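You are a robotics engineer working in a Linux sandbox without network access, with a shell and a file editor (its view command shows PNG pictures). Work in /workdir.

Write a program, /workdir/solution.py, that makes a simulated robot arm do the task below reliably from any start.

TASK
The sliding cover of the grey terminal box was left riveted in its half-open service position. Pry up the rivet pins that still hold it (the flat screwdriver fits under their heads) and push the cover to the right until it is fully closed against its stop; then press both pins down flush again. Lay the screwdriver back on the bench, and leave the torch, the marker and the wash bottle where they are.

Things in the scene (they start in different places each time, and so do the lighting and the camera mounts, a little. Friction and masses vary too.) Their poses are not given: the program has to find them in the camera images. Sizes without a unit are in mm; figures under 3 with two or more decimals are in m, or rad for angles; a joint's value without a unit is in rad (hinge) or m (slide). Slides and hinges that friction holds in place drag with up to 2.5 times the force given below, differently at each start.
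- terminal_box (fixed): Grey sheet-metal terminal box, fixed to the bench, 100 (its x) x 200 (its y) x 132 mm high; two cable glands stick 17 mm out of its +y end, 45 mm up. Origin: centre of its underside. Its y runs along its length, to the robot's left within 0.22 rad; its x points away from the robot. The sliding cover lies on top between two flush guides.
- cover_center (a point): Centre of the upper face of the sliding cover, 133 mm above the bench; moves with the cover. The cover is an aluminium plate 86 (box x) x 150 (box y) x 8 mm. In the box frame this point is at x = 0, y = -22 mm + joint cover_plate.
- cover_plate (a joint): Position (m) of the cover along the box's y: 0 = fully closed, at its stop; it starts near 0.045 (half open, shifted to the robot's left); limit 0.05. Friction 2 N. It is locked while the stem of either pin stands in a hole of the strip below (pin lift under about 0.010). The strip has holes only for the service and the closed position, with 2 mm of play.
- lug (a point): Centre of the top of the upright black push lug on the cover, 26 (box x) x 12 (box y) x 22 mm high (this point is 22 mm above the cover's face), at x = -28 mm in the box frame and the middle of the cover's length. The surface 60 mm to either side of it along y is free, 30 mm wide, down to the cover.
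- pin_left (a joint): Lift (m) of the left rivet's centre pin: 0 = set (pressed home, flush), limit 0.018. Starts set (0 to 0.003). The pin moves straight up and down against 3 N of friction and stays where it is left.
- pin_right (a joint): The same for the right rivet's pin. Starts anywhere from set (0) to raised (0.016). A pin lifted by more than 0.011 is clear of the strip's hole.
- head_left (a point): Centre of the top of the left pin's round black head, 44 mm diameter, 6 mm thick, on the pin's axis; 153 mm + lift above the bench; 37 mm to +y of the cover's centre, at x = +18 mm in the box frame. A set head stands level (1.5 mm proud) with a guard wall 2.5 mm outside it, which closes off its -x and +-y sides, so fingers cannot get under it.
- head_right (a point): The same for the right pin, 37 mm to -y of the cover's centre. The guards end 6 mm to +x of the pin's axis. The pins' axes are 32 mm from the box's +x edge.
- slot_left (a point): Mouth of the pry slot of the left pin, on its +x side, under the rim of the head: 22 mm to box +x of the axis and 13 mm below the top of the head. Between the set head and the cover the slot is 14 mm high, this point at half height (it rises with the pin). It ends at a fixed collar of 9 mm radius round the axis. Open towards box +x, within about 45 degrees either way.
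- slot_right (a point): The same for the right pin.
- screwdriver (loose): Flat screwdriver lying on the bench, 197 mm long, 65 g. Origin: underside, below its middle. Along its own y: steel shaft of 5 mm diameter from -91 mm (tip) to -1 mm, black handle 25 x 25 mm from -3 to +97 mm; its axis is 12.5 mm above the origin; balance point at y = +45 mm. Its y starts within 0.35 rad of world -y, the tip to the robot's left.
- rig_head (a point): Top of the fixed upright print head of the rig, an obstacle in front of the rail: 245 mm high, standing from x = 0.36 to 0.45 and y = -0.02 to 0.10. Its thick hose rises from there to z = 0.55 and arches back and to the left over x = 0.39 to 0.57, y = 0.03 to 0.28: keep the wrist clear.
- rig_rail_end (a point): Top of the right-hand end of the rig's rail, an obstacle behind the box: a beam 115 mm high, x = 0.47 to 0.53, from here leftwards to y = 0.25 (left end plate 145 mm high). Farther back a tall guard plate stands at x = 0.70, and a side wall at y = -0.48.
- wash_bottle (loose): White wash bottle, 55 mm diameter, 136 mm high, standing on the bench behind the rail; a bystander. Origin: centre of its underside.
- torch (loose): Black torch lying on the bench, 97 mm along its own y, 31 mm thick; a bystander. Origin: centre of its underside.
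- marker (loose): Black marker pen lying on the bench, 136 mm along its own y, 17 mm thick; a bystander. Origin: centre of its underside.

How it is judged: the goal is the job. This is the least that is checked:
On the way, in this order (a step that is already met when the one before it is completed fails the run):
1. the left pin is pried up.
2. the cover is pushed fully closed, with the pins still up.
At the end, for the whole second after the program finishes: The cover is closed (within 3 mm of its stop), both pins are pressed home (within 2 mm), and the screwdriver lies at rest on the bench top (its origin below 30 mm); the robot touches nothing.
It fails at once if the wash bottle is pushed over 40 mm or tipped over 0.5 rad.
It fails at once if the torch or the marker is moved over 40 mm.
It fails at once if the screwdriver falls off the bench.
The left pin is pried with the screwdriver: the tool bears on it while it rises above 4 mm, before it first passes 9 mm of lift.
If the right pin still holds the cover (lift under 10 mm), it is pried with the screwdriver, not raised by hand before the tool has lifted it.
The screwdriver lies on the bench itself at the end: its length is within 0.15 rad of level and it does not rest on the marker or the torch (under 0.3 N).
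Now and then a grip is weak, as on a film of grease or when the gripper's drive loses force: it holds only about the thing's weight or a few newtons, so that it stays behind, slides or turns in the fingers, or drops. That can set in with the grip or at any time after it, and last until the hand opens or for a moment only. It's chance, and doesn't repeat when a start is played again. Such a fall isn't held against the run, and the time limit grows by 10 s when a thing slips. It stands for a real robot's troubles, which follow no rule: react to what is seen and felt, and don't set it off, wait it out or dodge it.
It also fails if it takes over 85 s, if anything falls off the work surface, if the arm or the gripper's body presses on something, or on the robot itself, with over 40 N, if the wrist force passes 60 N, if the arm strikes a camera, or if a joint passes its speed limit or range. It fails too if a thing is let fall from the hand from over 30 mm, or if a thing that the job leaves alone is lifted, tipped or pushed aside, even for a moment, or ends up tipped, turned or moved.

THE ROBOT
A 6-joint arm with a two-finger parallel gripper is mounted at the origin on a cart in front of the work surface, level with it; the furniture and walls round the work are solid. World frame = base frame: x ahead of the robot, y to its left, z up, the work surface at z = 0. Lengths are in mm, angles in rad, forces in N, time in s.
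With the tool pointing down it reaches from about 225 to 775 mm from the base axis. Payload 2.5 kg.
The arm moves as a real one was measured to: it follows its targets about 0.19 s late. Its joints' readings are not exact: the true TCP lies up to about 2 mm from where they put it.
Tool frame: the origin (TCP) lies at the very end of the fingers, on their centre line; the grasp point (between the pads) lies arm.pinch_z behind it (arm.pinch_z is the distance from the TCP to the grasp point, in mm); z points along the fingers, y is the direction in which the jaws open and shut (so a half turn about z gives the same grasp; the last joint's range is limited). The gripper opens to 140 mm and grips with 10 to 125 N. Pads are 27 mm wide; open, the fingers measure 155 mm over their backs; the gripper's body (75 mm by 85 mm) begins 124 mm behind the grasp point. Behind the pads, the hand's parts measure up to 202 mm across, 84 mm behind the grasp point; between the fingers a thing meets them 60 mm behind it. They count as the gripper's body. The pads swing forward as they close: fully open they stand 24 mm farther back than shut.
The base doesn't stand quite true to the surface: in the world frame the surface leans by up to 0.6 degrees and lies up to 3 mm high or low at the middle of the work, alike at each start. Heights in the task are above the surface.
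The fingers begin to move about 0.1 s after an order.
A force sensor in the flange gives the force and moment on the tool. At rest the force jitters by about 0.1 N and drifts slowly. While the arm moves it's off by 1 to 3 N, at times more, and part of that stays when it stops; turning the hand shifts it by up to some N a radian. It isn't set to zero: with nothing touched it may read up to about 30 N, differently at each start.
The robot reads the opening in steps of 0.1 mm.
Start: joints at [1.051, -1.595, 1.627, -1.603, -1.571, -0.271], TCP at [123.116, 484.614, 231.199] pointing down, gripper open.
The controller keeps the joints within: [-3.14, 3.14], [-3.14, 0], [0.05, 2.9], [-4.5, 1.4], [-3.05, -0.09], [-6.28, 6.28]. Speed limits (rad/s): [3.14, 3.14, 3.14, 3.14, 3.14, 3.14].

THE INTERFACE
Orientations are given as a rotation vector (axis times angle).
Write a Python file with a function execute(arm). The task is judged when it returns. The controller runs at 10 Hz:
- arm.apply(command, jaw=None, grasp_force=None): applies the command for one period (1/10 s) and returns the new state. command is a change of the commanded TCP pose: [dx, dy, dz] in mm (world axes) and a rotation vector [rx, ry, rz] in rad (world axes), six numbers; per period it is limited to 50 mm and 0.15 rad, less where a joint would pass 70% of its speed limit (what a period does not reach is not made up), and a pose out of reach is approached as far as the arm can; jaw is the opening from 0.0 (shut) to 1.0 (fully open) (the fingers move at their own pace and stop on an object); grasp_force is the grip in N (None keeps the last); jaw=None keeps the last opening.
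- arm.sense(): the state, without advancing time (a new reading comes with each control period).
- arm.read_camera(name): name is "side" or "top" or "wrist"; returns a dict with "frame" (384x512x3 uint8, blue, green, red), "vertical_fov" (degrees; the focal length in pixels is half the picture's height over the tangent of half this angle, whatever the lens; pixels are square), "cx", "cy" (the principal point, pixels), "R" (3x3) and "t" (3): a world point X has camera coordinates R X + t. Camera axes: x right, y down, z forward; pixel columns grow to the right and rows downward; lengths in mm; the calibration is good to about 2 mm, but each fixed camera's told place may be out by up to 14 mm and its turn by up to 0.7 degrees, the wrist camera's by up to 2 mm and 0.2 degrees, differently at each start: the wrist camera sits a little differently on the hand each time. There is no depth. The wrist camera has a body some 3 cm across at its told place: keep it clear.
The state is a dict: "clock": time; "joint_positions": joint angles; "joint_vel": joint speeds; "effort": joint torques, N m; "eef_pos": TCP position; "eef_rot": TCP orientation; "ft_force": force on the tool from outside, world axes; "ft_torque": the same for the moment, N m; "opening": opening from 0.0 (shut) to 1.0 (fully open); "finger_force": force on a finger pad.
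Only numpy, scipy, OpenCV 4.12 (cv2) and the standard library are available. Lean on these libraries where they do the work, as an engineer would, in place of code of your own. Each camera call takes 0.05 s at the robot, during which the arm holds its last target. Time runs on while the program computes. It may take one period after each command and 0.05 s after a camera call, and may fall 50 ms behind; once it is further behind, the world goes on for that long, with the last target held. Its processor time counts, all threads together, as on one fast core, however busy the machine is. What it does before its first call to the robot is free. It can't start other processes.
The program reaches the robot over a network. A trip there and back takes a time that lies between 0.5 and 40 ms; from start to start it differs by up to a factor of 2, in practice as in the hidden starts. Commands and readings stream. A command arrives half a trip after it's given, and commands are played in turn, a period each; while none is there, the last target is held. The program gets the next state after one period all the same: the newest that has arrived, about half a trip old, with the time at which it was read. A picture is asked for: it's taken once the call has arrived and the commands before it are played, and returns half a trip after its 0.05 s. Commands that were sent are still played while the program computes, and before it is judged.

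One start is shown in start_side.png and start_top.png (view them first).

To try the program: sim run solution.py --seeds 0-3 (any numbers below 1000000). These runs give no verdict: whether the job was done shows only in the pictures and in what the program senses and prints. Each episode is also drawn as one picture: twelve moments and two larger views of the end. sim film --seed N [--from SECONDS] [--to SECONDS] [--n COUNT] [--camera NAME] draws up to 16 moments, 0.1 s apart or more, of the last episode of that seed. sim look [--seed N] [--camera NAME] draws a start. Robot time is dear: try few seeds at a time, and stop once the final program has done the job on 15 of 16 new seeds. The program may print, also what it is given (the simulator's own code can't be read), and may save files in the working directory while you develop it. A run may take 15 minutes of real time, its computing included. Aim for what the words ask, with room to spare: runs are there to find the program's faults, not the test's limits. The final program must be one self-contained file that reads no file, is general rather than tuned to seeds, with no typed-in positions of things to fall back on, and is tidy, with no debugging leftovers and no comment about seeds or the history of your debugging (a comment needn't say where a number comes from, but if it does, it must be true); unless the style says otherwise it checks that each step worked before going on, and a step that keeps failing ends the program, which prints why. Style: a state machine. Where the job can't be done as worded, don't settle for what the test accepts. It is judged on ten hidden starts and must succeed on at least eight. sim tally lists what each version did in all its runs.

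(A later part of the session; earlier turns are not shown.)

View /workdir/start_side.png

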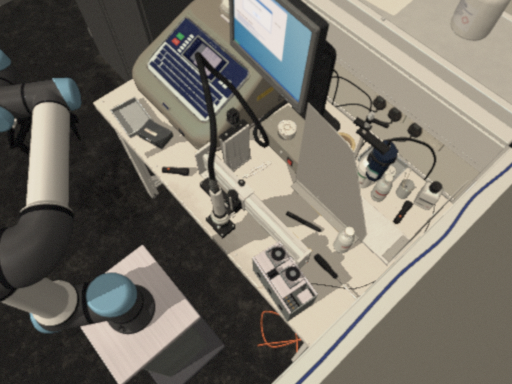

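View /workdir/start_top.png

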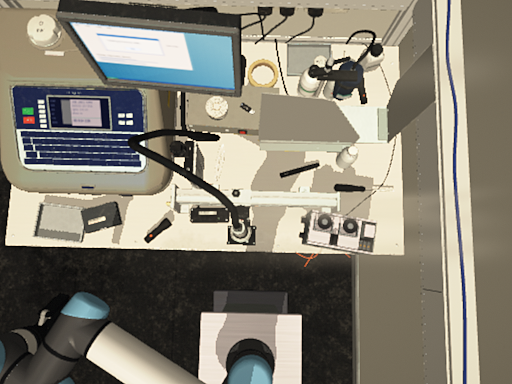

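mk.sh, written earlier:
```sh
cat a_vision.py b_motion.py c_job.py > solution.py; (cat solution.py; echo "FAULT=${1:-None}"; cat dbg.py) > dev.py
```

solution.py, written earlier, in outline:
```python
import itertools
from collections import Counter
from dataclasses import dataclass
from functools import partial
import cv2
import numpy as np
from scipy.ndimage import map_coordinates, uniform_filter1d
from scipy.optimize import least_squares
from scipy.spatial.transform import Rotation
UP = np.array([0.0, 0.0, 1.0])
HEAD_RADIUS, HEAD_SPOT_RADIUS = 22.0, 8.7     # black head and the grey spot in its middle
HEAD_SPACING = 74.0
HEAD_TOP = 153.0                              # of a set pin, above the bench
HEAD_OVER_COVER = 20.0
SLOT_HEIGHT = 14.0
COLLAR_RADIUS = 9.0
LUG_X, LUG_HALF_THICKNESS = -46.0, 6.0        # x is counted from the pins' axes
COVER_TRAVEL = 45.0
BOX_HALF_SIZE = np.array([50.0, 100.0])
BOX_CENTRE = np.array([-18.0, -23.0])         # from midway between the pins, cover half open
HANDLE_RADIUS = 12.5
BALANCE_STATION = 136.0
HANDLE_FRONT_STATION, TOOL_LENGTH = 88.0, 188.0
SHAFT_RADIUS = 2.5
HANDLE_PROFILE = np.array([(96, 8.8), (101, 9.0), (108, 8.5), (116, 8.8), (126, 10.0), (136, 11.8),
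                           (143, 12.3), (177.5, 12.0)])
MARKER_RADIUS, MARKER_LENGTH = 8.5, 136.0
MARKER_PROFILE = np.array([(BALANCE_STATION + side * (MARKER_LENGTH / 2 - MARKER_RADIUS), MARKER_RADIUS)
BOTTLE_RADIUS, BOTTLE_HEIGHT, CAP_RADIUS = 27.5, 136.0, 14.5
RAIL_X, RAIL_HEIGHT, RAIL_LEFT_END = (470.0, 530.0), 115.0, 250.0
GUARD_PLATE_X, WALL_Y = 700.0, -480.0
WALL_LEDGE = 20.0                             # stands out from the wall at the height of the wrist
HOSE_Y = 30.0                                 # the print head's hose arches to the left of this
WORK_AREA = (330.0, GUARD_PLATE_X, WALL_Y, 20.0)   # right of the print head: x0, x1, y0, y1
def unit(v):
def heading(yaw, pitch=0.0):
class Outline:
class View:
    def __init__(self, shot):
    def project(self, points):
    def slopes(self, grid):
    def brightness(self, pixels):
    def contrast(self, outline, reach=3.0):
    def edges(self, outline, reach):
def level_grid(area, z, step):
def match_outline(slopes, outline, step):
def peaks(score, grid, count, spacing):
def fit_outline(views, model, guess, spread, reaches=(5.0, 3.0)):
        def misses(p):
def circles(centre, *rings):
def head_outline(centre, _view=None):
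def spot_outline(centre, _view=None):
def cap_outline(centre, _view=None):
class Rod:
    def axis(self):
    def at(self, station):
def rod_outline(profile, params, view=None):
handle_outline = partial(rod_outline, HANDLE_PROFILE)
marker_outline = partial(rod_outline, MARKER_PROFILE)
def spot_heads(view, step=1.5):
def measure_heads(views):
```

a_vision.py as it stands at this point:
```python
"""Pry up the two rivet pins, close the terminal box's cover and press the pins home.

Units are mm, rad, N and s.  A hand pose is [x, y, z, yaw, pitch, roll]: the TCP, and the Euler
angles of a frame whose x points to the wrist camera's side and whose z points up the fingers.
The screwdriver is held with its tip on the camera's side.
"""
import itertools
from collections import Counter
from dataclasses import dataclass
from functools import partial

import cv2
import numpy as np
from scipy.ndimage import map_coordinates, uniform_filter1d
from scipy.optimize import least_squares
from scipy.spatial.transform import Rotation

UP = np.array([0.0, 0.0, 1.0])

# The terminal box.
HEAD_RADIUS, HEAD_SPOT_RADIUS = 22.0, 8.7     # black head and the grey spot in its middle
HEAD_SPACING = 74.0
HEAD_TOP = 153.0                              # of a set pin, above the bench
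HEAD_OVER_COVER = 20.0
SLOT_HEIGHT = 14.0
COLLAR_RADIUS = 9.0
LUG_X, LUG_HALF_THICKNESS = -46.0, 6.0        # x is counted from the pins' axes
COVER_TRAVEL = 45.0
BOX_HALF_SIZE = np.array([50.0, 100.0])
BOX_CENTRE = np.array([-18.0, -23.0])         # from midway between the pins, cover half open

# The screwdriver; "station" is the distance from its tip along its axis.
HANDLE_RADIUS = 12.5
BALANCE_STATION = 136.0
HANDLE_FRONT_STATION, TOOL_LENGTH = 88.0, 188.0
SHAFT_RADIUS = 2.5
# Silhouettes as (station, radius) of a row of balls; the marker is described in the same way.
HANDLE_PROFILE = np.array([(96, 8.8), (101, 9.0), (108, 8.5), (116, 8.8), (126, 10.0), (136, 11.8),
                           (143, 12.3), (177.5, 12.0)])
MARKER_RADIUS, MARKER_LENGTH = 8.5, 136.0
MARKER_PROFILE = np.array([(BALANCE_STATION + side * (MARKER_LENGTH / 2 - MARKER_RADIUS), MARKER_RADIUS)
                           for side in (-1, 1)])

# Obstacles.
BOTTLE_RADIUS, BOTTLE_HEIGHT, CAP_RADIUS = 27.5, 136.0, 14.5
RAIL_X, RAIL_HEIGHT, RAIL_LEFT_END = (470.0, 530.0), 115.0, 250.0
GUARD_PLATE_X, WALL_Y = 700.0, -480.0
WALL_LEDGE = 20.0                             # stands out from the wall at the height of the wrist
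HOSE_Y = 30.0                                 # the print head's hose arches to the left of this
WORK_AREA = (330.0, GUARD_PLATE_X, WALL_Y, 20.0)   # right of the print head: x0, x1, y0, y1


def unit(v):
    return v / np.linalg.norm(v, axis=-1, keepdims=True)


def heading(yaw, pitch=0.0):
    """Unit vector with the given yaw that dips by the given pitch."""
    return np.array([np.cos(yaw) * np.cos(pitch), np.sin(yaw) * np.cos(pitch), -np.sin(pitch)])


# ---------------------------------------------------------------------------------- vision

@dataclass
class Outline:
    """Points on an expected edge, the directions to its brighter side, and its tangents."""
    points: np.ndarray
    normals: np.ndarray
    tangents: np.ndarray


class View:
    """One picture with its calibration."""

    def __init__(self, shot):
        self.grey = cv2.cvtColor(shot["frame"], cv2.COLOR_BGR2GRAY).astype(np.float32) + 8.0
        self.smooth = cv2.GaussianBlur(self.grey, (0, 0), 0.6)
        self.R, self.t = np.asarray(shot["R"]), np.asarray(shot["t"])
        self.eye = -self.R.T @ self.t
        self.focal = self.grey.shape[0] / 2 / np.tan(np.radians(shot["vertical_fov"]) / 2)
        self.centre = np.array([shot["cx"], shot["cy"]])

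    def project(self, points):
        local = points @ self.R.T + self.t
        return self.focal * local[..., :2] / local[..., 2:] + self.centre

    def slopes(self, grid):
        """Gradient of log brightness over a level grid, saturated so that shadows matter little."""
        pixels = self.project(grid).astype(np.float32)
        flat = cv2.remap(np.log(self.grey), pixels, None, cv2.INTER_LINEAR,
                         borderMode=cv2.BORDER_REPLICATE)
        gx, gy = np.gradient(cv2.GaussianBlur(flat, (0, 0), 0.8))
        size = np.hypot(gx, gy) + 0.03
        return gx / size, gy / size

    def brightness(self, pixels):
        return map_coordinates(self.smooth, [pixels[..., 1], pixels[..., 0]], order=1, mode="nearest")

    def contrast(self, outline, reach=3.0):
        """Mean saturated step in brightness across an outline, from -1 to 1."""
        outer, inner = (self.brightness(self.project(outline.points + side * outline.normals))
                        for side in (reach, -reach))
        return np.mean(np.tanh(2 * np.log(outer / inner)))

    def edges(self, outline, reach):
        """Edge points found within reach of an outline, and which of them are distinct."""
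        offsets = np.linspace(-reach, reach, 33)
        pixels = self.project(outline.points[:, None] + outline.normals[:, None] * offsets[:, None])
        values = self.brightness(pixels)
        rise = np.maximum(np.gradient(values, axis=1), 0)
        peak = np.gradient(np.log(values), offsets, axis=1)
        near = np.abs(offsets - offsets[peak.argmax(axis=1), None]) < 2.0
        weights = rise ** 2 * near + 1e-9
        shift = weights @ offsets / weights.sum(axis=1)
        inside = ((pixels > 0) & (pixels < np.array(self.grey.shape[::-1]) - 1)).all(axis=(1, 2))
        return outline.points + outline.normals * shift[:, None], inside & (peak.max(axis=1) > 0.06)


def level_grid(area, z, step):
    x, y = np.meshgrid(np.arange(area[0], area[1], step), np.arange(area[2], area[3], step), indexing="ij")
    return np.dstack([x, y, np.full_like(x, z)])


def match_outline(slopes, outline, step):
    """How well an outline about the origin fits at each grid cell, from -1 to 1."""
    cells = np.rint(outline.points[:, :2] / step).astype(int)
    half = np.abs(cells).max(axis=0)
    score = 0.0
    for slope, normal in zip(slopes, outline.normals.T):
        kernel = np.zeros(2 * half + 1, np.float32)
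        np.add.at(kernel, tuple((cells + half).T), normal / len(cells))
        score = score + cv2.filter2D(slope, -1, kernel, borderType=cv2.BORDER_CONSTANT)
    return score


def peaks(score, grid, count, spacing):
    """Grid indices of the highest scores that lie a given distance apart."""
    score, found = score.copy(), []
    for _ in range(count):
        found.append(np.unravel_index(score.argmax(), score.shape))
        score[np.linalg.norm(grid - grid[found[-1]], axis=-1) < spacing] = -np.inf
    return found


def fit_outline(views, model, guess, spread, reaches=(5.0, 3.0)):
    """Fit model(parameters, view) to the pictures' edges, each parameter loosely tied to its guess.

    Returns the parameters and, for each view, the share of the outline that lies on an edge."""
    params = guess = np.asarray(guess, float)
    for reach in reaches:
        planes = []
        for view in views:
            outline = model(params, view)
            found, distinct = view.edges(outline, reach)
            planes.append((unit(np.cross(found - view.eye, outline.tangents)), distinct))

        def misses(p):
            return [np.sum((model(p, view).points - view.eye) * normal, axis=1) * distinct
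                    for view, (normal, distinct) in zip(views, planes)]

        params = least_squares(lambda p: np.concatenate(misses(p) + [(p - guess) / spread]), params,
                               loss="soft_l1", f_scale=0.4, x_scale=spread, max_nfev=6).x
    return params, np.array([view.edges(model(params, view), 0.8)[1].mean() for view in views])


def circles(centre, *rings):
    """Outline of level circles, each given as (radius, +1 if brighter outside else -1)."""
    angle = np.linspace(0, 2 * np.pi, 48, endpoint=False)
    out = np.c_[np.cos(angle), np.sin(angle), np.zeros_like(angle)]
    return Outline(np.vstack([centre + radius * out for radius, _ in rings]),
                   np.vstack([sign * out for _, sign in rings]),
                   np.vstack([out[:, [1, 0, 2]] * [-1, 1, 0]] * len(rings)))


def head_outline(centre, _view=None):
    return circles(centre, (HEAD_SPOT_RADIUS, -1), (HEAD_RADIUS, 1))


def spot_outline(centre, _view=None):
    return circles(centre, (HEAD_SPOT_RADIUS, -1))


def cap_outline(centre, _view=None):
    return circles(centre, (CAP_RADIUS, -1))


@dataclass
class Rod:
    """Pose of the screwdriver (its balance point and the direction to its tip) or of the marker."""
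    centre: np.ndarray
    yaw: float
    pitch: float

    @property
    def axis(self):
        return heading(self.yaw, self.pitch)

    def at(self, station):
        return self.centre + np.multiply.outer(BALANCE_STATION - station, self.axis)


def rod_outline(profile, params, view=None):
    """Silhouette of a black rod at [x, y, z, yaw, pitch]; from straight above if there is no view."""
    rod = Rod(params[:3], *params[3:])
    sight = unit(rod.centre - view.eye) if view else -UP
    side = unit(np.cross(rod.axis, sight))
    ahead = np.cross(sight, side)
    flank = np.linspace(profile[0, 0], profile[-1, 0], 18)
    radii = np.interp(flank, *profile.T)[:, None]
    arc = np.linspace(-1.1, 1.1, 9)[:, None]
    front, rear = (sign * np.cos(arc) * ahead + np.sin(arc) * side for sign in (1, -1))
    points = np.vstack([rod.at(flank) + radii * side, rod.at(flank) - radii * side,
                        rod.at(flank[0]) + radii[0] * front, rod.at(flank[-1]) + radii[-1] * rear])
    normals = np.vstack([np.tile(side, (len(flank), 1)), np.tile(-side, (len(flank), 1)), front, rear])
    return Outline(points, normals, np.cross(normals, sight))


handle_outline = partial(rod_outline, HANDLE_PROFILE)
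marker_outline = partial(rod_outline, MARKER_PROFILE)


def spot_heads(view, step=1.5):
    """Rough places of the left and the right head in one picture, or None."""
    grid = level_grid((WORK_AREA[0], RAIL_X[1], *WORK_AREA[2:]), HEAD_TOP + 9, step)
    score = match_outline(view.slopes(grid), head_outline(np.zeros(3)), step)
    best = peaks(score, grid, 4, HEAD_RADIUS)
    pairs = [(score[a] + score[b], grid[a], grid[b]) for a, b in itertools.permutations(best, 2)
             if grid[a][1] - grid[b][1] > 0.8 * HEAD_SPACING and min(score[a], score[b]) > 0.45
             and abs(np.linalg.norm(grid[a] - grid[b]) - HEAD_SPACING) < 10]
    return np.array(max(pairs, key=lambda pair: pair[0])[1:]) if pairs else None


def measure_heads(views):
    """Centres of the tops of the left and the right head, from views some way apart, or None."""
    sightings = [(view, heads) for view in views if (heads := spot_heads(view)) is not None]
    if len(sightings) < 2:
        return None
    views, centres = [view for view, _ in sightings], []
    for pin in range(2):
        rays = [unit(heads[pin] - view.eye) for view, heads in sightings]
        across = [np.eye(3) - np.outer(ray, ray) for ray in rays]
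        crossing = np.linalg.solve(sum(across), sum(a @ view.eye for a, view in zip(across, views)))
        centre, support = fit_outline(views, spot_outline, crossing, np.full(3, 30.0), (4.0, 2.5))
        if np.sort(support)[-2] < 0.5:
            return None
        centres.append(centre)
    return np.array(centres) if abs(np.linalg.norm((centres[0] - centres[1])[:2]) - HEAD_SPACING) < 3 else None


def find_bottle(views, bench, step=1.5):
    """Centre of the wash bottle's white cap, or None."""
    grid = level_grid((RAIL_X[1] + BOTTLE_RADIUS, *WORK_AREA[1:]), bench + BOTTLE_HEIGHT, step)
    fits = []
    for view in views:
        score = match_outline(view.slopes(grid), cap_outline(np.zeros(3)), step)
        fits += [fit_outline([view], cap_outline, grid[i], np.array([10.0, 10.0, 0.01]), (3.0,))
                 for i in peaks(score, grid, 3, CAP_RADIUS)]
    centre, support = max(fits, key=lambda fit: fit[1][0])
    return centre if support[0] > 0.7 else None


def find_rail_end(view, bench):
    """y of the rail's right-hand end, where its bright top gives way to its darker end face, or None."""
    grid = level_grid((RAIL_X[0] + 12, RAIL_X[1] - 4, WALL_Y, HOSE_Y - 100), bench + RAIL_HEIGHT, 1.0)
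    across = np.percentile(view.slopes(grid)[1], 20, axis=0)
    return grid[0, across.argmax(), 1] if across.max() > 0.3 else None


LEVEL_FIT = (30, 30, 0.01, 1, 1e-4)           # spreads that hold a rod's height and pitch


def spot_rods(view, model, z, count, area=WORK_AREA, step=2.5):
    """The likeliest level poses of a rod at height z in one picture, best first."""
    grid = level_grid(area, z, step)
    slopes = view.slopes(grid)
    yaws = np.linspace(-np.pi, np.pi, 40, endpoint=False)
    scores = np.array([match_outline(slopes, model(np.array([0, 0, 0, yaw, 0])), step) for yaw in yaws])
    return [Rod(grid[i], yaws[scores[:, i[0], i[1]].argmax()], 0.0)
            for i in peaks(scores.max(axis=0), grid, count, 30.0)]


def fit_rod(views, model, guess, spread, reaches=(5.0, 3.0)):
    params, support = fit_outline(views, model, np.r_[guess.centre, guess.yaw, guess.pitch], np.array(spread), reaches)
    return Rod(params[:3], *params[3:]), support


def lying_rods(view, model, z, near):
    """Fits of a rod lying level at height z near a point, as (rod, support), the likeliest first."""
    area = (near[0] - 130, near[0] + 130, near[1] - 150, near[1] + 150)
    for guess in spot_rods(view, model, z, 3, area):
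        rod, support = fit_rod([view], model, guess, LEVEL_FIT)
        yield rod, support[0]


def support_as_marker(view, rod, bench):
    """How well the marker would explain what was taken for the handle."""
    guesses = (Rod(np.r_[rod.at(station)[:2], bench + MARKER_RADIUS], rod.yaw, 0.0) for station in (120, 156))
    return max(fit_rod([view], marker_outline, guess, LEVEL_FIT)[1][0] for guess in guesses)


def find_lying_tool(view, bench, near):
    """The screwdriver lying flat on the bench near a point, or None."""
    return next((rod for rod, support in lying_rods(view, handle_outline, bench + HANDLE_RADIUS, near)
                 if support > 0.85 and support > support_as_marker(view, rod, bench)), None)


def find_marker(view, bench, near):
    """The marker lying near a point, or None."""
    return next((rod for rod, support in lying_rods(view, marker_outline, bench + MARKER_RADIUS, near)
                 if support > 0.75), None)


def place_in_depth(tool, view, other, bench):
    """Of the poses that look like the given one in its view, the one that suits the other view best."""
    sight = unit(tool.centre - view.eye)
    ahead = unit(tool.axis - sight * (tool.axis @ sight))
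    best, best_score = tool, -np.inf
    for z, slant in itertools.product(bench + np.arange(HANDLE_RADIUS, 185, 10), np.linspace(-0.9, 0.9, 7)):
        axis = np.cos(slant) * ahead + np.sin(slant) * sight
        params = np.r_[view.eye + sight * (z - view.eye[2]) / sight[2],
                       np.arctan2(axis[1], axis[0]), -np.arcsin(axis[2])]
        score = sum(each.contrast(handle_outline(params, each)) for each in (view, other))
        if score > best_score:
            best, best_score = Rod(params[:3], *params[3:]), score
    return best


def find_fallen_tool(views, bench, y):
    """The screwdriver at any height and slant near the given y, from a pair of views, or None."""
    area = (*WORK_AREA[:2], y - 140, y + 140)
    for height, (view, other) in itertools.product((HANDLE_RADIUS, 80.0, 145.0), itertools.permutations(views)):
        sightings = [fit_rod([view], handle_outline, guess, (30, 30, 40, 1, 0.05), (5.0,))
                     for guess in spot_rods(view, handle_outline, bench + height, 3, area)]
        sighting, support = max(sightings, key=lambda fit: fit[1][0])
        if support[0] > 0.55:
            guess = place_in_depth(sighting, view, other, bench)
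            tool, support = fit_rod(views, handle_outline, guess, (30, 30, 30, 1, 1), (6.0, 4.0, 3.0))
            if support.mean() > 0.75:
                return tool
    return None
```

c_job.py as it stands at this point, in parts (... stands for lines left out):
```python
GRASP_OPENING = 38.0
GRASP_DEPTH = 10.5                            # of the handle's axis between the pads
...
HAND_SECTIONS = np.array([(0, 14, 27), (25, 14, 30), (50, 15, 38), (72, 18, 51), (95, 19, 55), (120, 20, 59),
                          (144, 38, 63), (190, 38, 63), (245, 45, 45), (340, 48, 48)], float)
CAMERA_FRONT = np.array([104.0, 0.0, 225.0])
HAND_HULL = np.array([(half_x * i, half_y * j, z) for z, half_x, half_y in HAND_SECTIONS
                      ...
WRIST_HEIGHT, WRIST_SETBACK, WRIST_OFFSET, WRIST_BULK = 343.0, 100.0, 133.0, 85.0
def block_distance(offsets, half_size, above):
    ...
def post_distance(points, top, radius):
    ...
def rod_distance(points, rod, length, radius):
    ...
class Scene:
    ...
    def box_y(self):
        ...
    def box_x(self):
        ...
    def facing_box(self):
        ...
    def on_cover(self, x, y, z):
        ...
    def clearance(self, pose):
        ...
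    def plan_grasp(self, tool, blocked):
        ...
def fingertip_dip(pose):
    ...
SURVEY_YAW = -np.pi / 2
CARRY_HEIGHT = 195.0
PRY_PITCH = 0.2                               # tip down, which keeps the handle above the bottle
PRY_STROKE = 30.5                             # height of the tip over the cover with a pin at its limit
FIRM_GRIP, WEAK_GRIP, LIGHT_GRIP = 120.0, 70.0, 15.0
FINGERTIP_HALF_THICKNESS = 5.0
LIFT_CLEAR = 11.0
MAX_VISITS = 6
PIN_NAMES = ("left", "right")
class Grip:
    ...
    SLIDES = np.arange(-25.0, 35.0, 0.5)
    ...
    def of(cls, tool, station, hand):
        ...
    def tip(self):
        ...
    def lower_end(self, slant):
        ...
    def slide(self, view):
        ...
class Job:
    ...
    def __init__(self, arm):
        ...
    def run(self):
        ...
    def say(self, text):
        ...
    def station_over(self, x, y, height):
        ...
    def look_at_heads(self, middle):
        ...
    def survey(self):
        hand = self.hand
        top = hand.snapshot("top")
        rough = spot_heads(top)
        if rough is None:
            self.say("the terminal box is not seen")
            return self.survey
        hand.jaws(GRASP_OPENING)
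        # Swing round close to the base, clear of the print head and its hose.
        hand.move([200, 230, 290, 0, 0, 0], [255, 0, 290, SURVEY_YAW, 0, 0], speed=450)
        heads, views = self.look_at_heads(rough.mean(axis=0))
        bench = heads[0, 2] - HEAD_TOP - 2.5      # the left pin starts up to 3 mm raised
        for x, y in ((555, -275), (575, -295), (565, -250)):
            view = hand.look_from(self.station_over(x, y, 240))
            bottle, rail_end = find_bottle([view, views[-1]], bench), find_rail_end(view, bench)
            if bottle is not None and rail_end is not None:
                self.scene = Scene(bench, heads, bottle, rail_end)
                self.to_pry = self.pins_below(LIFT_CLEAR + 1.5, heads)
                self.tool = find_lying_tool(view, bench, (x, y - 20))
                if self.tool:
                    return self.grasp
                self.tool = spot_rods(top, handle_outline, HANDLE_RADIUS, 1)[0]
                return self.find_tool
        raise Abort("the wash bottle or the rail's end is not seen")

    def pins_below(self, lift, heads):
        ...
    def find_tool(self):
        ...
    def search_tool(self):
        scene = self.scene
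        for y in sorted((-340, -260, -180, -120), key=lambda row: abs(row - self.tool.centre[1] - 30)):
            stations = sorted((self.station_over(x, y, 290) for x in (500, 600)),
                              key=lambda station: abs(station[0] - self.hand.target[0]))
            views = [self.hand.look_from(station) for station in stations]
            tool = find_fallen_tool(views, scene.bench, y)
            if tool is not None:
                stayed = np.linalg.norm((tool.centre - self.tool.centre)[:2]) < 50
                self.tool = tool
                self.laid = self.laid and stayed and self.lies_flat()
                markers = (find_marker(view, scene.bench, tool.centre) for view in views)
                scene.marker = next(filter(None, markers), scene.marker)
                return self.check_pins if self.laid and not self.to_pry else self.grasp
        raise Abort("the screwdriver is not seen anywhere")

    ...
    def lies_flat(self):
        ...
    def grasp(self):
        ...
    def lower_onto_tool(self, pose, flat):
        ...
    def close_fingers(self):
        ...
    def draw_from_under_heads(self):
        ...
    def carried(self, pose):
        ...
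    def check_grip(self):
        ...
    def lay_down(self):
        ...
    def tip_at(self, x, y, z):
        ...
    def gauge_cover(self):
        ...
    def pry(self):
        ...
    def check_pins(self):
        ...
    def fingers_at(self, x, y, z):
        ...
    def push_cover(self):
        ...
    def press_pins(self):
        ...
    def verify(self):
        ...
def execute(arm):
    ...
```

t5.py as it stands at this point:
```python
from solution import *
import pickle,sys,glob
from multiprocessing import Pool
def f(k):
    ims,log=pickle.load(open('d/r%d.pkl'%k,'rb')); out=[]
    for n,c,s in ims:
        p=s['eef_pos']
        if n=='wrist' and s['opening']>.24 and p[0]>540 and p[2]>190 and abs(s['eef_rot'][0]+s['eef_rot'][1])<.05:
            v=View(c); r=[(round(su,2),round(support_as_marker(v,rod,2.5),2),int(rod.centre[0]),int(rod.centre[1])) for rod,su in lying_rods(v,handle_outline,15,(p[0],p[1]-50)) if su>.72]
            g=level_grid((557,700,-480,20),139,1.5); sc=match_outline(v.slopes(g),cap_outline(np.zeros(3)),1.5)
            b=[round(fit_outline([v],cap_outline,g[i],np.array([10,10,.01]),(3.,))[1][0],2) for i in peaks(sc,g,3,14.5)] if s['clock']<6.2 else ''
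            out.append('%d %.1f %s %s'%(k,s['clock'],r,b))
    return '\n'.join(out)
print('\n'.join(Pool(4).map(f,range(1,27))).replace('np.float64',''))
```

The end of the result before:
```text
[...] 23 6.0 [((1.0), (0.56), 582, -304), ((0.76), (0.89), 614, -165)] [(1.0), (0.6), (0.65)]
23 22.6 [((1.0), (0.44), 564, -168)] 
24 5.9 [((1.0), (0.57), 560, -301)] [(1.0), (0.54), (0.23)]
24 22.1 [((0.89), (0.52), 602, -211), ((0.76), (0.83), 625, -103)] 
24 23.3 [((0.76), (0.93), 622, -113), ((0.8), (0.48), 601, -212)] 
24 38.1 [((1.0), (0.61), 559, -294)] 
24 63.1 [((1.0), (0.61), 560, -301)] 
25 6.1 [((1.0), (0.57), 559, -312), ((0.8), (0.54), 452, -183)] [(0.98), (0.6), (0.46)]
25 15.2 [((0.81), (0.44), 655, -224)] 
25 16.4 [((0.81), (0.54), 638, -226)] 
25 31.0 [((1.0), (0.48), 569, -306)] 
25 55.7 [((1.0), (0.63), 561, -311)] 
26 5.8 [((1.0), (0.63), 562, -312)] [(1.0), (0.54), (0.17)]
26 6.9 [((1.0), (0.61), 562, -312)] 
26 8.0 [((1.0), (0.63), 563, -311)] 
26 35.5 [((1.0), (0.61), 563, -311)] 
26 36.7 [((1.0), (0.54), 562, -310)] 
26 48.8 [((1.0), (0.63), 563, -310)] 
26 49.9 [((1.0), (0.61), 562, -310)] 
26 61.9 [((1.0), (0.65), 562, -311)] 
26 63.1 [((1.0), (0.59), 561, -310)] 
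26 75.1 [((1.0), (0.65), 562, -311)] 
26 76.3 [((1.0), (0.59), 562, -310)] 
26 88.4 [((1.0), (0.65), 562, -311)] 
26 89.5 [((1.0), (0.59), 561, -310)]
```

```bash
cd /workdir; python3 - <<'E'
def sub(s,a,b):
    assert s.count(a)==1,(s.count(a),a); return s.replace(a,b)
s=open('a_vision.py').read()
s=sub(s,"support > 0.85 and support > support_as_marker(view, rod, bench)","support > 0.92 and support > support_as_marker(view, rod, bench) + 0.1")
s=sub(s,"fit_rod([view], model, guess, LEVEL_FIT)","fit_rod([view], model, guess, LEVEL_FIT, (8.0, 5.0, 3.0))")
s=sub(s,"support[0] > 0.7 else","support[0] > 0.82 else")
s=sub(s,"if support > 0.75), None)","if support > 0.8), None)")
s=sub(s,"        if support[0] > 0.55:","        if support[0] > 0.65:")
s=sub(s,"if support.mean() > 0.75:","if support.mean() > 0.85 and support.max() > support_as_marker(view, tool, bench) + 0.1:")
open('a_vision.py','w').write(s)
s=open('c_job.py').read()
s=sub(s,'''                self.tool = spot_rods(top, handle_outline, HANDLE_RADIUS, 1)[0]
''','''                guesses = spot_rods(top, handle_outline, HANDLE_RADIUS, 4)
                self.tool = next((rod for rod in guesses if abs(rod.centre[1] - y + 20) > 100), guesses[0])
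''')
open('c_job.py','w').write(s)
E
sh mk.sh; cat > t6.py <<'E'
import solution
from solution import *
import pickle,sys,glob,time
from multiprocessing import Pool
np.set_printoptions(precision=2,suppress=True)
_f=fit_rod; L=[]
def fr(v,*a):
    r=_f(v,*a)
    if len(v)==2:L.append((r[0].centre.round(),round(r[0].pitch,2),r[1]))
    return r
solution.fit_rod=fr
def f(k):
    ims,log=pickle.load(open('d/r%d.pkl'%k,'rb')); out=[]
    S=[(c,s) for n,c,s in ims if abs(s['eef_pos'][2]-290)<3 and n=='wrist' and s['clock']<45]
    for (a,s),(b,_) in zip(S[::2],S[1::2]):
        L.clear(); t=time.time(); r=find_fallen_tool([View(a),View(b)],2.5,s['eef_pos'][1]-50); out.append('%d %.1f %s %.1fs %s'%(k,s['clock'],r is not None,time.time()-t,L))
    return '\n'.join(out)
print('\n'.join(Pool(4).map(f,(8,12,13,14,15,16,22,25,26))).replace('np.float64','').replace('array',''))
E
OMP_NUM_THREADS=1 python3 t6.py
```

```text
8 8.5 False 1.8s [(([ 532., -275.,   18.]), (-0.25), ([0.7, 0.5])), (([ 440., -206.,   11.]), (0.0), ([0.57, 0.69]))]
8 10.9 False 1.9s [(([ 447., -205.,   37.]), (0.31), ([0.61, 0.56])), (([ 377., -158.,   66.]), (-0.39), ([0.59, 0.5 ])), (([ 543., -188.,  163.]), (-0.61), ([0.07, 0.76]))]
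8 13.9 True 0.6s [(([ 549., -316.,   11.]), (0.0), ([1., 1.]))]
12 8.7 False 2.2s [(([ 603., -125.,   -2.]), (-0.29), ([0.63, 0.67])), (([ 601., -135.,   20.]), (0.42), ([0.59, 0.61])), (([ 604., -152.,   24.]), (0.34), ([0.57, 0.63])), (([ 595., -150.,   51.]), (-0.45), ([0.59, 0.57]))]
12 11.4 False 3.0s [(([ 427., -219.,   95.]), (-0.53), ([0.81, 0.87])), (([ 603., -126.,    2.]), (-0.14), ([0.61, 0.7 ])), (([ 422., -218.,  102.]), (-0.24), ([0.83, 0.76])), (([ 600., -128.,   11.]), (0.03), ([0.65, 0.65])), (([ 600., -152.,   38.]), (-0.71), ([0.59, 0.56])), (([ 604., -151.,   42.]), (0.65), ([0.56, 0.59]))]
12 14.4 True 0.6s [(([ 546., -315.,   13.]), (-0.0), ([1., 1.]))]
13 23.5 False 3.0s [(([ 577., -148.,   14.]), (-0.17), ([0.91, 0.76])), (([ 454., -295.,   14.]), (0.08), ([0.44, 0.72])), (([ 381., -273.,   94.]), (1.07), ([0.61, 0.69])), (([ 554., -179.,  133.]), (-0.66), ([0.33, 0.8 ])), (([ 576., -183.,  160.]), (0.96), ([0.83, 0.22])), (([ 547., -182.,  175.]), (-0.48), ([0.67, 0.8 ]))]
13 26.4 False 2.5s [(([ 446., -341.,   39.]), (0.38), ([0.78, 0.48])), (([ 366., -338.,   63.]), (-0.48), ([0.83, 0.72])), (([ 393., -344.,  122.]), (-0.23), ([0.67, 0.61])), (([ 376., -340.,   90.]), (-0.42), ([0.78, 0.7 ]))]
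13 29.3 True 0.5s [(([ 575., -138.,   13.]), (-0.01), ([1., 1.]))]
14 24.1 False 2.0s [(([ 668., -154.,    3.]), (-0.09), ([0.7 , 0.78])), (([ 572., -136.,   80.]), (-0.63), ([0.63, 0.89])), (([ 457., -201.,   94.]), (-0.11), ([0.44, 0.65]))]
14 26.6 True 0.5s [(([ 582., -130.,    1.]), (0.56), ([0.91, 0.87]))]
15 22.8 True 0.5s [(([ 609., -215.,   51.]), (-0.7), ([0.98, 0.94]))]
16 23.3 True 1.0s [(([ 627., -109.,   -5.]), (-0.45), ([0.65, 0.94])), (([ 602., -213.,    8.]), (0.31), ([0.89, 0.93]))]
22 17.7 True 0.5s [(([ 581., -226.,   20.]), (0.06), ([1., 1.]))]
25 16.4 True 0.5s [(([ 643., -226.,   10.]), (0.84), ([0.89, 0.85]))]
26 8.0 True 0.6s [(([ 562., -312.,   16.]), (0.02), ([1., 1.]))]
26 36.7 True 0.5s [(([ 563., -311.,   15.]), (0.01), ([1., 1.]))]
```

```bash
cd /workdir; python3 - <<'E'
def sub(s,a,b):
    assert s.count(a)==1,(s.count(a),a); return s.replace(a,b)
s=open('a_vision.py').read()
s=s[:s.index("def place_in_depth")]+'''def above_bench(tool, bench):
    heights = tool.at(np.array([0.0, HANDLE_FRONT_STATION, TOOL_LENGTH]))[:, 2] - bench
    return np.all(heights > [-12, 3, -3])


def place_in_depth(sighting, direction, views, bench):
    """Of the poses that look like the sighting in the first view, the one that suits both views best."""
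    eye = views[0].eye
    sight = unit(sighting.centre - eye)
    ahead = direction * unit(sighting.axis - sight * (sighting.axis @ sight))
    best, best_score = sighting, -np.inf
    for z, slant in itertools.product(bench + np.arange(HANDLE_RADIUS, 185, 10), np.linspace(-1.0, 1.0, 9)):
        axis = np.cos(slant) * ahead + np.sin(slant) * sight
        tool = Rod(eye + sight * (z - eye[2]) / sight[2], np.arctan2(axis[1], axis[0]), -np.arcsin(axis[2]))
        if above_bench(tool, bench):
            score = sum(view.contrast(handle_outline(tool.params, view)) for view in views)
            if score > best_score:
                best, best_score = tool, score
    return best


def find_fallen_tool(views, bench, y):
    """The screwdriver at any height and slant near the given y, from a pair of views, or None."""
    area = (*WORK_AREA[:2], y - 140, y + 140)
    for height, pair in itertools.product((HANDLE_RADIUS, 80.0, 145.0), itertools.permutations(views)):
        sightings = [fit_rod(pair[:1], handle_outline, guess, (30, 30, 40, 1, 0.05), (5.0,))
                     for guess in spot_rods(pair[0], handle_outline, bench + height, 3, area)]
        sighting, support = max(sightings, key=lambda fit: fit[1][0])
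        if support[0] < 0.68:
            continue
        fits = [fit_rod(views, handle_outline, place_in_depth(sighting, direction, pair, bench),
                        (30, 30, 30, 1, 1), (7.0, 4.0, 3.0)) for direction in (1, -1)]
        tool, support = max(fits, key=lambda fit: fit[1].mean() * above_bench(fit[0], bench))
        if above_bench(tool, bench) and support.mean() > max(0.88, support_as_marker(pair[0], tool, bench) + 0.1):
            return tool
    return None
'''
s=sub(s,"np.r_[guess.centre, guess.yaw, guess.pitch]","guess.params")
s=sub(s,'''    def at(self, station):''','''    @property
    def params(self):
        return np.r_[self.centre, self.yaw, self.pitch]

    def at(self, station):''')
open('a_vision.py','w').write(s)
s=open('c_job.py').read()
s=sub(s,"sorted((self.station_over(x, y, 290) for x in (500, 600)),","sorted((self.station_over(520, y + 35, 290), self.station_over(600, y - 35, 290)),")
s=sub(s,"(-340, -260, -180, -120)","(-320, -235, -155)")
open('c_job.py','w').write(s)
E
sh mk.sh; OMP_NUM_THREADS=1 python3 t6.py | cut -c1-260
```

```text
8 8.5 False 2.2s [(([ 532., -275.,   18.]), (-0.26), ([0.7, 0.5])), (([ 535., -280.,   14.]), (0.21), ([0.52, 0.41])), (([ 440., -206.,   10.]), (0.02), ([0.57, 0.69])), (([ 447., -210.,   34.]), (0.42), ([0.57, 0.56]))]
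8 10.9 False 2.1s [(([ 447., -205.,   36.]), (0.31), ([0.61, 0.56])), (([ 439., -213.,   10.]), (-0.05), ([0.72, 0.5 ])), (([ 382., -157.,   76.]), (-0.62), ([0.61, 0.57])), (([ 380., -157.,   62.]), (0.28), ([0.57, 0.41])), (([ 546., -194.,  177.]), (-0.18), 
8 13.9 True 0.6s [(([ 549., -316.,   11.]), (0.0), ([1., 1.])), (([ 547., -311.,   17.]), (-0.19), ([0.74, 0.74]))]
12 8.7 False 2.9s [(([ 603., -125.,   -2.]), (-0.28), ([0.63, 0.67])), (([ 605., -133.,    7.]), (0.06), ([0.61, 0.52])), (([ 600., -128.,   11.]), (-0.04), ([0.63, 0.67])), (([ 602., -140.,   34.]), (0.29), ([0.61, 0.57])), (([ 605., -152.,   19.]), (0.33), (
12 11.4 False 3.1s [(([ 425., -220.,   87.]), (-0.48), ([0.76, 0.8 ])), (([ 414., -225.,   47.]), (-0.33), ([0.83, 0.61])), (([ 603., -125.,   -0.]), (-0.2), ([0.65, 0.74])), (([ 604., -132.,    6.]), (-0.02), ([0.54, 0.57])), (([ 426., -213.,  115.]), (-0.44)
12 14.4 True 0.6s [(([ 546., -315.,   13.]), (-0.01), ([1., 1.])), (([ 545., -311.,   20.]), (-0.22), ([0.7, 0.8]))]
13 23.5 False 4.9s [(([ 577., -148.,   14.]), (-0.17), ([0.91, 0.76])), (([ 577., -149.,   15.]), (-0.39), ([0.74, 0.67])), (([ 456., -296.,   33.]), (-0.29), ([0.46, 0.7 ])), (([ 456., -302.,   43.]), (-0.11), ([0.43, 0.65])), (([ 405., -277.,  141.]), (-0.39
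13 26.4 False 2.8s [(([ 443., -339.,   11.]), (-0.12), ([0.8 , 0.41])), (([ 445., -345.,   43.]), (0.25), ([0.78, 0.5 ])), (([ 353., -335.,   32.]), (-0.52), ([0.87, 0.74])), (([ 369., -339.,   86.]), (-1.25), ([0.8 , 0.69])), (([ 376., -339.,   38.]), (-0.76)
13 29.3 True 0.5s [(([ 575., -138.,   13.]), (-0.01), ([1., 1.])), (([ 575., -143.,   19.]), (-0.16), ([0.83, 0.81]))]
14 24.1 False 2.5s [(([ 668., -154.,    3.]), (-0.09), ([0.7, 0.8])), (([ 666., -146.,    8.]), (-0.05), ([0.63, 0.76])), (([ 572., -136.,   78.]), (-0.62), ([0.61, 0.91])), (([ 571., -137.,   81.]), (-0.97), ([0.61, 0.76])), (([ 457., -201.,   94.]), (-0.1), 
14 26.6 False 2.3s [(([ 580., -135.,   33.]), (-0.49), ([0.96, 0.8 ])), (([ 581., -136.,   42.]), (-0.88), ([0.67, 0.65])), (([ 580., -135.,   33.]), (-0.5), ([0.94, 0.8 ])), (([ 581., -136.,   36.]), (-0.82), ([0.69, 0.61])), (([ 497., -194.,  207.]), (0.31),
15 22.8 True 0.6s [(([ 609., -215.,   52.]), (-0.74), ([0.96, 0.96])), (([ 605., -216.,   50.]), (-1.0), ([0.63, 0.93]))]
16 23.3 False 2.5s [(([ 626., -110.,   -3.]), (-0.38), ([0.65, 0.93])), (([ 626., -108.,   -1.]), (-0.36), ([0.69, 0.93])), (([ 602., -212.,    9.]), (0.28), ([0.87, 0.93])), (([ 604., -213.,   49.]), (-1.03), ([0.67, 0.76])), (([ 536., -170.,  115.]), (-0.24)
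22 17.7 True 0.8s [(([ 581., -226.,   20.]), (0.06), ([1., 1.])), (([ 585., -224.,   17.]), (-0.12), ([0.7 , 0.78]))]
25 16.4 True 0.6s [(([ 645., -231.,   45.]), (-0.61), ([1.  , 0.98])), (([ 632., -235.,   78.]), (-1.24), ([0.7 , 0.96]))]
26 8.0 True 0.7s [(([ 562., -312.,   16.]), (0.02), ([1., 1.])), (([ 562., -307.,   19.]), (-0.17), ([0.83, 0.74]))]
26 36.7 True 0.5s [(([ 563., -311.,   15.]), (0.01), ([1., 1.])), (([ 562., -306.,   18.]), (-0.15), ([0.78, 0.81]))]
```

```bash
cd /workdir; cat > t7.py <<'E'
from solution import *
import pickle
np.set_printoptions(precision=2,suppress=True)
o=[]
for k,t,c0,yaw in ((16,23.3,(604,-213),-3.0),(14,26.6,(580,-135),3.1),(14,24.1,(580,-135),3.1)):
    ims,log=pickle.load(open('d/r%d.pkl'%k,'rb'))
    i=np.argmin([abs(s['clock']-t) for n,c,s in ims]); cs=[ims[i][1],ims[i+1][1]]; vs=[View(c) for c in cs]
    R=[]
    for z in (35,50,65):
      for p in (-.5,-.8,-1.1):
       for dx in (-8,8):
        r,su=fit_rod(vs,handle_outline,Rod(np.r_[c0[0]+dx,c0[1],z],yaw,p),(30,30,30,1,1),(7.,4.,3.)); R.append((su.mean(),r.params))
    R.sort(key=lambda a:-a[0]); print(k,[R[j] for j in (0,1,4,8)])
    for v,c in zip(vs,cs):
        im=cv2.resize(c['frame'],None,fx=5,fy=5,interpolation=cv2.INTER_CUBIC)
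        for p in v.project(handle_outline(R[0][1],v).points): cv2.circle(im,tuple((p*5+2).astype(int)),2,(0,255,0),-1)
        u=(v.project(R[0][1][:3])*5).astype(int); o.append(im[u[1]-150:u[1]+150,u[0]-250:u[0]+350])
cv2.imwrite('z.png',cv2.vconcat([cv2.hconcat(o[i:i+2]) for i in (0,2,4)]))
E
python3 t7.py | sed 's/np.float64//g'
```

View /workdir/z.png

```text
16 [((0.962962962962963), array([ 610.7 , -212.35,   49.32,   -3.08,   -0.73])), ((0.962962962962963), array([ 610.63, -212.34,   49.78,   -3.08,   -0.73])), ((0.9629629629629629), array([ 610.62, -212.34,   49.03,   -3.08,   -0.73])), ((0.8981481481481481), array([ 615.92, -212.  ,   40.24,   -3.08,   -0.86]))]
14 [((0.9629629629629629), array([ 588.31, -138.34,   46.96,    3.15,   -0.83])), ((0.9629629629629629), array([ 588.89, -138.49,   46.73,    3.15,   -0.85])), ((0.9537037037037037), array([ 588.41, -138.19,   45.59,    3.14,   -0.83])), ((0.8796296296296295), array([ 579.62, -135.92,   39.16,    3.06,   -0.51]))]
14 [((0.9722222222222222), array([ 587.51, -138.44,   45.39,    3.15,   -0.83])), ((0.9722222222222222), array([ 587.58, -138.64,   49.96,    3.16,   -0.84])), ((0.9722222222222222), array([ 587.54, -138.69,   53.88,    3.16,   -0.86])), ((0.8425925925925926), array([ 584.9 , -138.69,   52.76,    3.17,   -0.94]))]
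```

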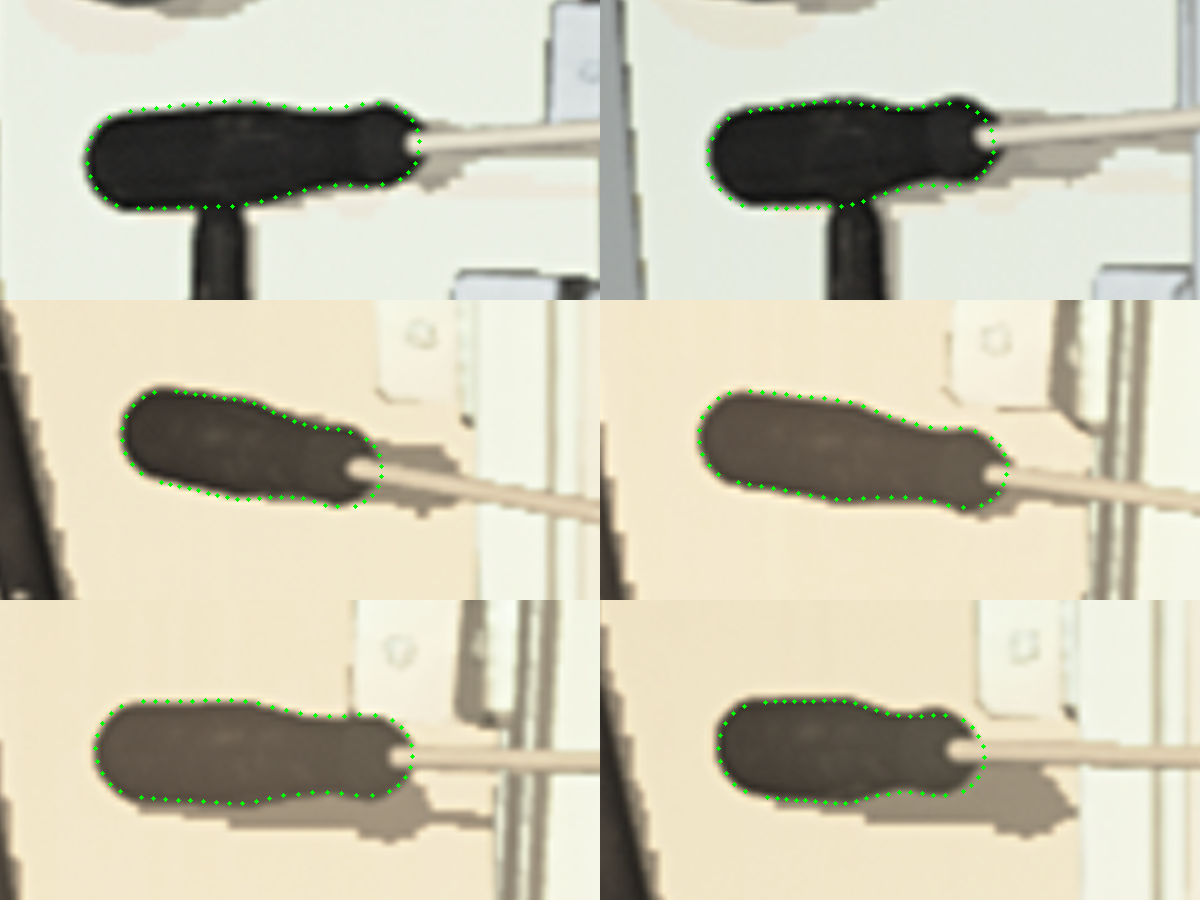

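```bash
cd /workdir; python3 - <<'E'
s=open('a_vision.py').read()
a=s.index("    best, best_score = sighting, -np.inf"); b=s.index("def find_fallen_tool")
s=s[:a]+'''
    def pose(offset, slant, z):
        ray = sighting.centre + offset * ahead - eye
        axis = np.cos(slant) * ahead + np.sin(slant) * sight
        return Rod(eye + ray * (z - eye[2]) / ray[2], np.arctan2(axis[1], axis[0]), -np.arcsin(axis[2]))

    def score(tool, pictures):
        return sum(view.contrast(handle_outline(tool.params, view)) for view in pictures)

    offset, slant = max(itertools.product(np.linspace(-20, 20, 11), (0.0, 0.35, 0.55, 0.7, 0.85, 1.0, 1.1)),
                        key=lambda shape: score(pose(*shape, sighting.centre[2]), views[:1]))
    tools = [pose(offset, sign * slant, z) for sign in (1, -1) for z in bench + np.arange(HANDLE_RADIUS, 185, 8)]
    return max(tools, key=lambda tool: score(tool, views) if above_bench(tool, bench) else -np.inf)


'''+s[b:]
open('a_vision.py','w').write(s)
E
sh mk.sh; OMP_NUM_THREADS=1 python3 t6.py | cut -c1-200
```

```text
8 8.5 False 1.7s [(([ 540., -290.,   24.]), (-0.98), ([0.76, 0.57])), (([ 548., -310.,   27.]), (-0.35), ([0.56, 0.37])), (([ 451., -213.,  104.]), (-1.17), ([0.31, 0.78])), (([ 450., -226.,   74.]), 
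8 10.9 False 1.6s [(([ 445., -207.,   20.]), (-0.15), ([0.83, 0.54])), (([ 448., -211.,   39.]), (0.22), ([0.72, 0.54])), (([ 397., -155.,   81.]), (0.84), ([0.8 , 0.93])), (([ 384., -157.,   24.]), (
8 13.9 True 0.5s [(([ 549., -316.,   11.]), (0.0), ([1., 1.])), (([ 547., -311.,   18.]), (-0.19), ([0.74, 0.74]))]
12 8.7 False 2.2s [(([ 603., -125.,   -1.]), (-0.27), ([0.63, 0.67])), (([ 606., -136.,   15.]), (0.12), ([0.46, 0.63])), (([ 600., -121.,    5.]), (-0.72), ([0.76, 0.59])), (([ 601., -163.,   69.]), 
12 11.4 False 2.6s [(([ 417., -227.,   31.]), (0.19), ([0.74, 0.72])), (([ 415., -225.,   45.]), (-0.34), ([0.83, 0.61])), (([ 603., -125.,   -0.]), (-0.2), ([0.65, 0.74])), (([ 604., -133.,    8.]), 
12 14.4 True 0.4s [(([ 546., -315.,   13.]), (-0.01), ([1., 1.])), (([ 545., -311.,   19.]), (-0.21), ([0.74, 0.8 ]))]
13 23.5 False 3.0s [(([ 577., -137.,   13.]), (-0.03), ([1.  , 0.76])), (([ 577., -157.,   18.]), (-0.69), ([0.8 , 0.72])), (([ 456., -289.,   28.]), (-0.7), ([0.46, 0.69])), (([ 453., -300.,   13.]),
13 26.4 False 2.2s [(([ 444., -338.,   16.]), (-0.13), ([0.72, 0.39])), (([ 443., -370.,   56.]), (-0.21), ([0.69, 0.26])), (([ 366., -338.,   70.]), (0.03), ([0.63, 0.81])), (([ 339., -333.,   38.]),
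13 29.3 True 0.7s [(([ 575., -138.,   13.]), (-0.01), ([1., 1.])), (([ 575., -143.,   18.]), (-0.15), ([0.83, 0.8 ]))]
14 24.1 True 1.0s [(([ 662., -169.,   26.]), (-1.02), ([0.26, 0.67])), (([ 665., -144.,    9.]), (-0.05), ([0.61, 0.78])), (([ 587., -139.,   76.]), (-0.98), ([0.91, 0.91])), (([ 592., -139.,   60.]),
14 26.6 True 0.4s [(([ 588., -138.,   46.]), (-0.83), ([0.94, 0.96])), (([ 590., -139.,   48.]), (-0.83), ([0.5 , 0.78]))]
15 22.8 True 0.4s [(([ 610., -215.,   51.]), (-0.71), ([0.98, 0.98])), (([ 615., -213.,   44.]), (0.7), ([0.72, 0.89]))]
16 23.3 True 0.8s [(([ 626., -111.,    1.]), (-0.26), ([0.65, 0.83])), (([ 625., -114.,    2.]), (-0.14), ([0.69, 0.76])), (([ 611., -212.,   47.]), (-0.71), ([0.96, 0.96])), (([ 617., -212.,   55.]),
22 17.7 True 0.4s [(([ 581., -226.,   20.]), (0.06), ([1., 1.])), (([ 585., -224.,   17.]), (-0.12), ([0.7 , 0.78]))]
25 16.4 True 0.4s [(([ 645., -230.,   41.]), (-0.58), ([0.98, 0.96])), (([ 650., -230.,   43.]), (0.61), ([0.8 , 0.87]))]
26 8.0 True 0.5s [(([ 562., -312.,   16.]), (0.02), ([1., 1.])), (([ 562., -307.,   19.]), (-0.17), ([0.81, 0.74]))]
26 36.7 True 0.4s [(([ 563., -311.,   16.]), (0.01), ([1., 1.])), (([ 562., -306.,   18.]), (-0.15), ([0.78, 0.8 ]))]
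```

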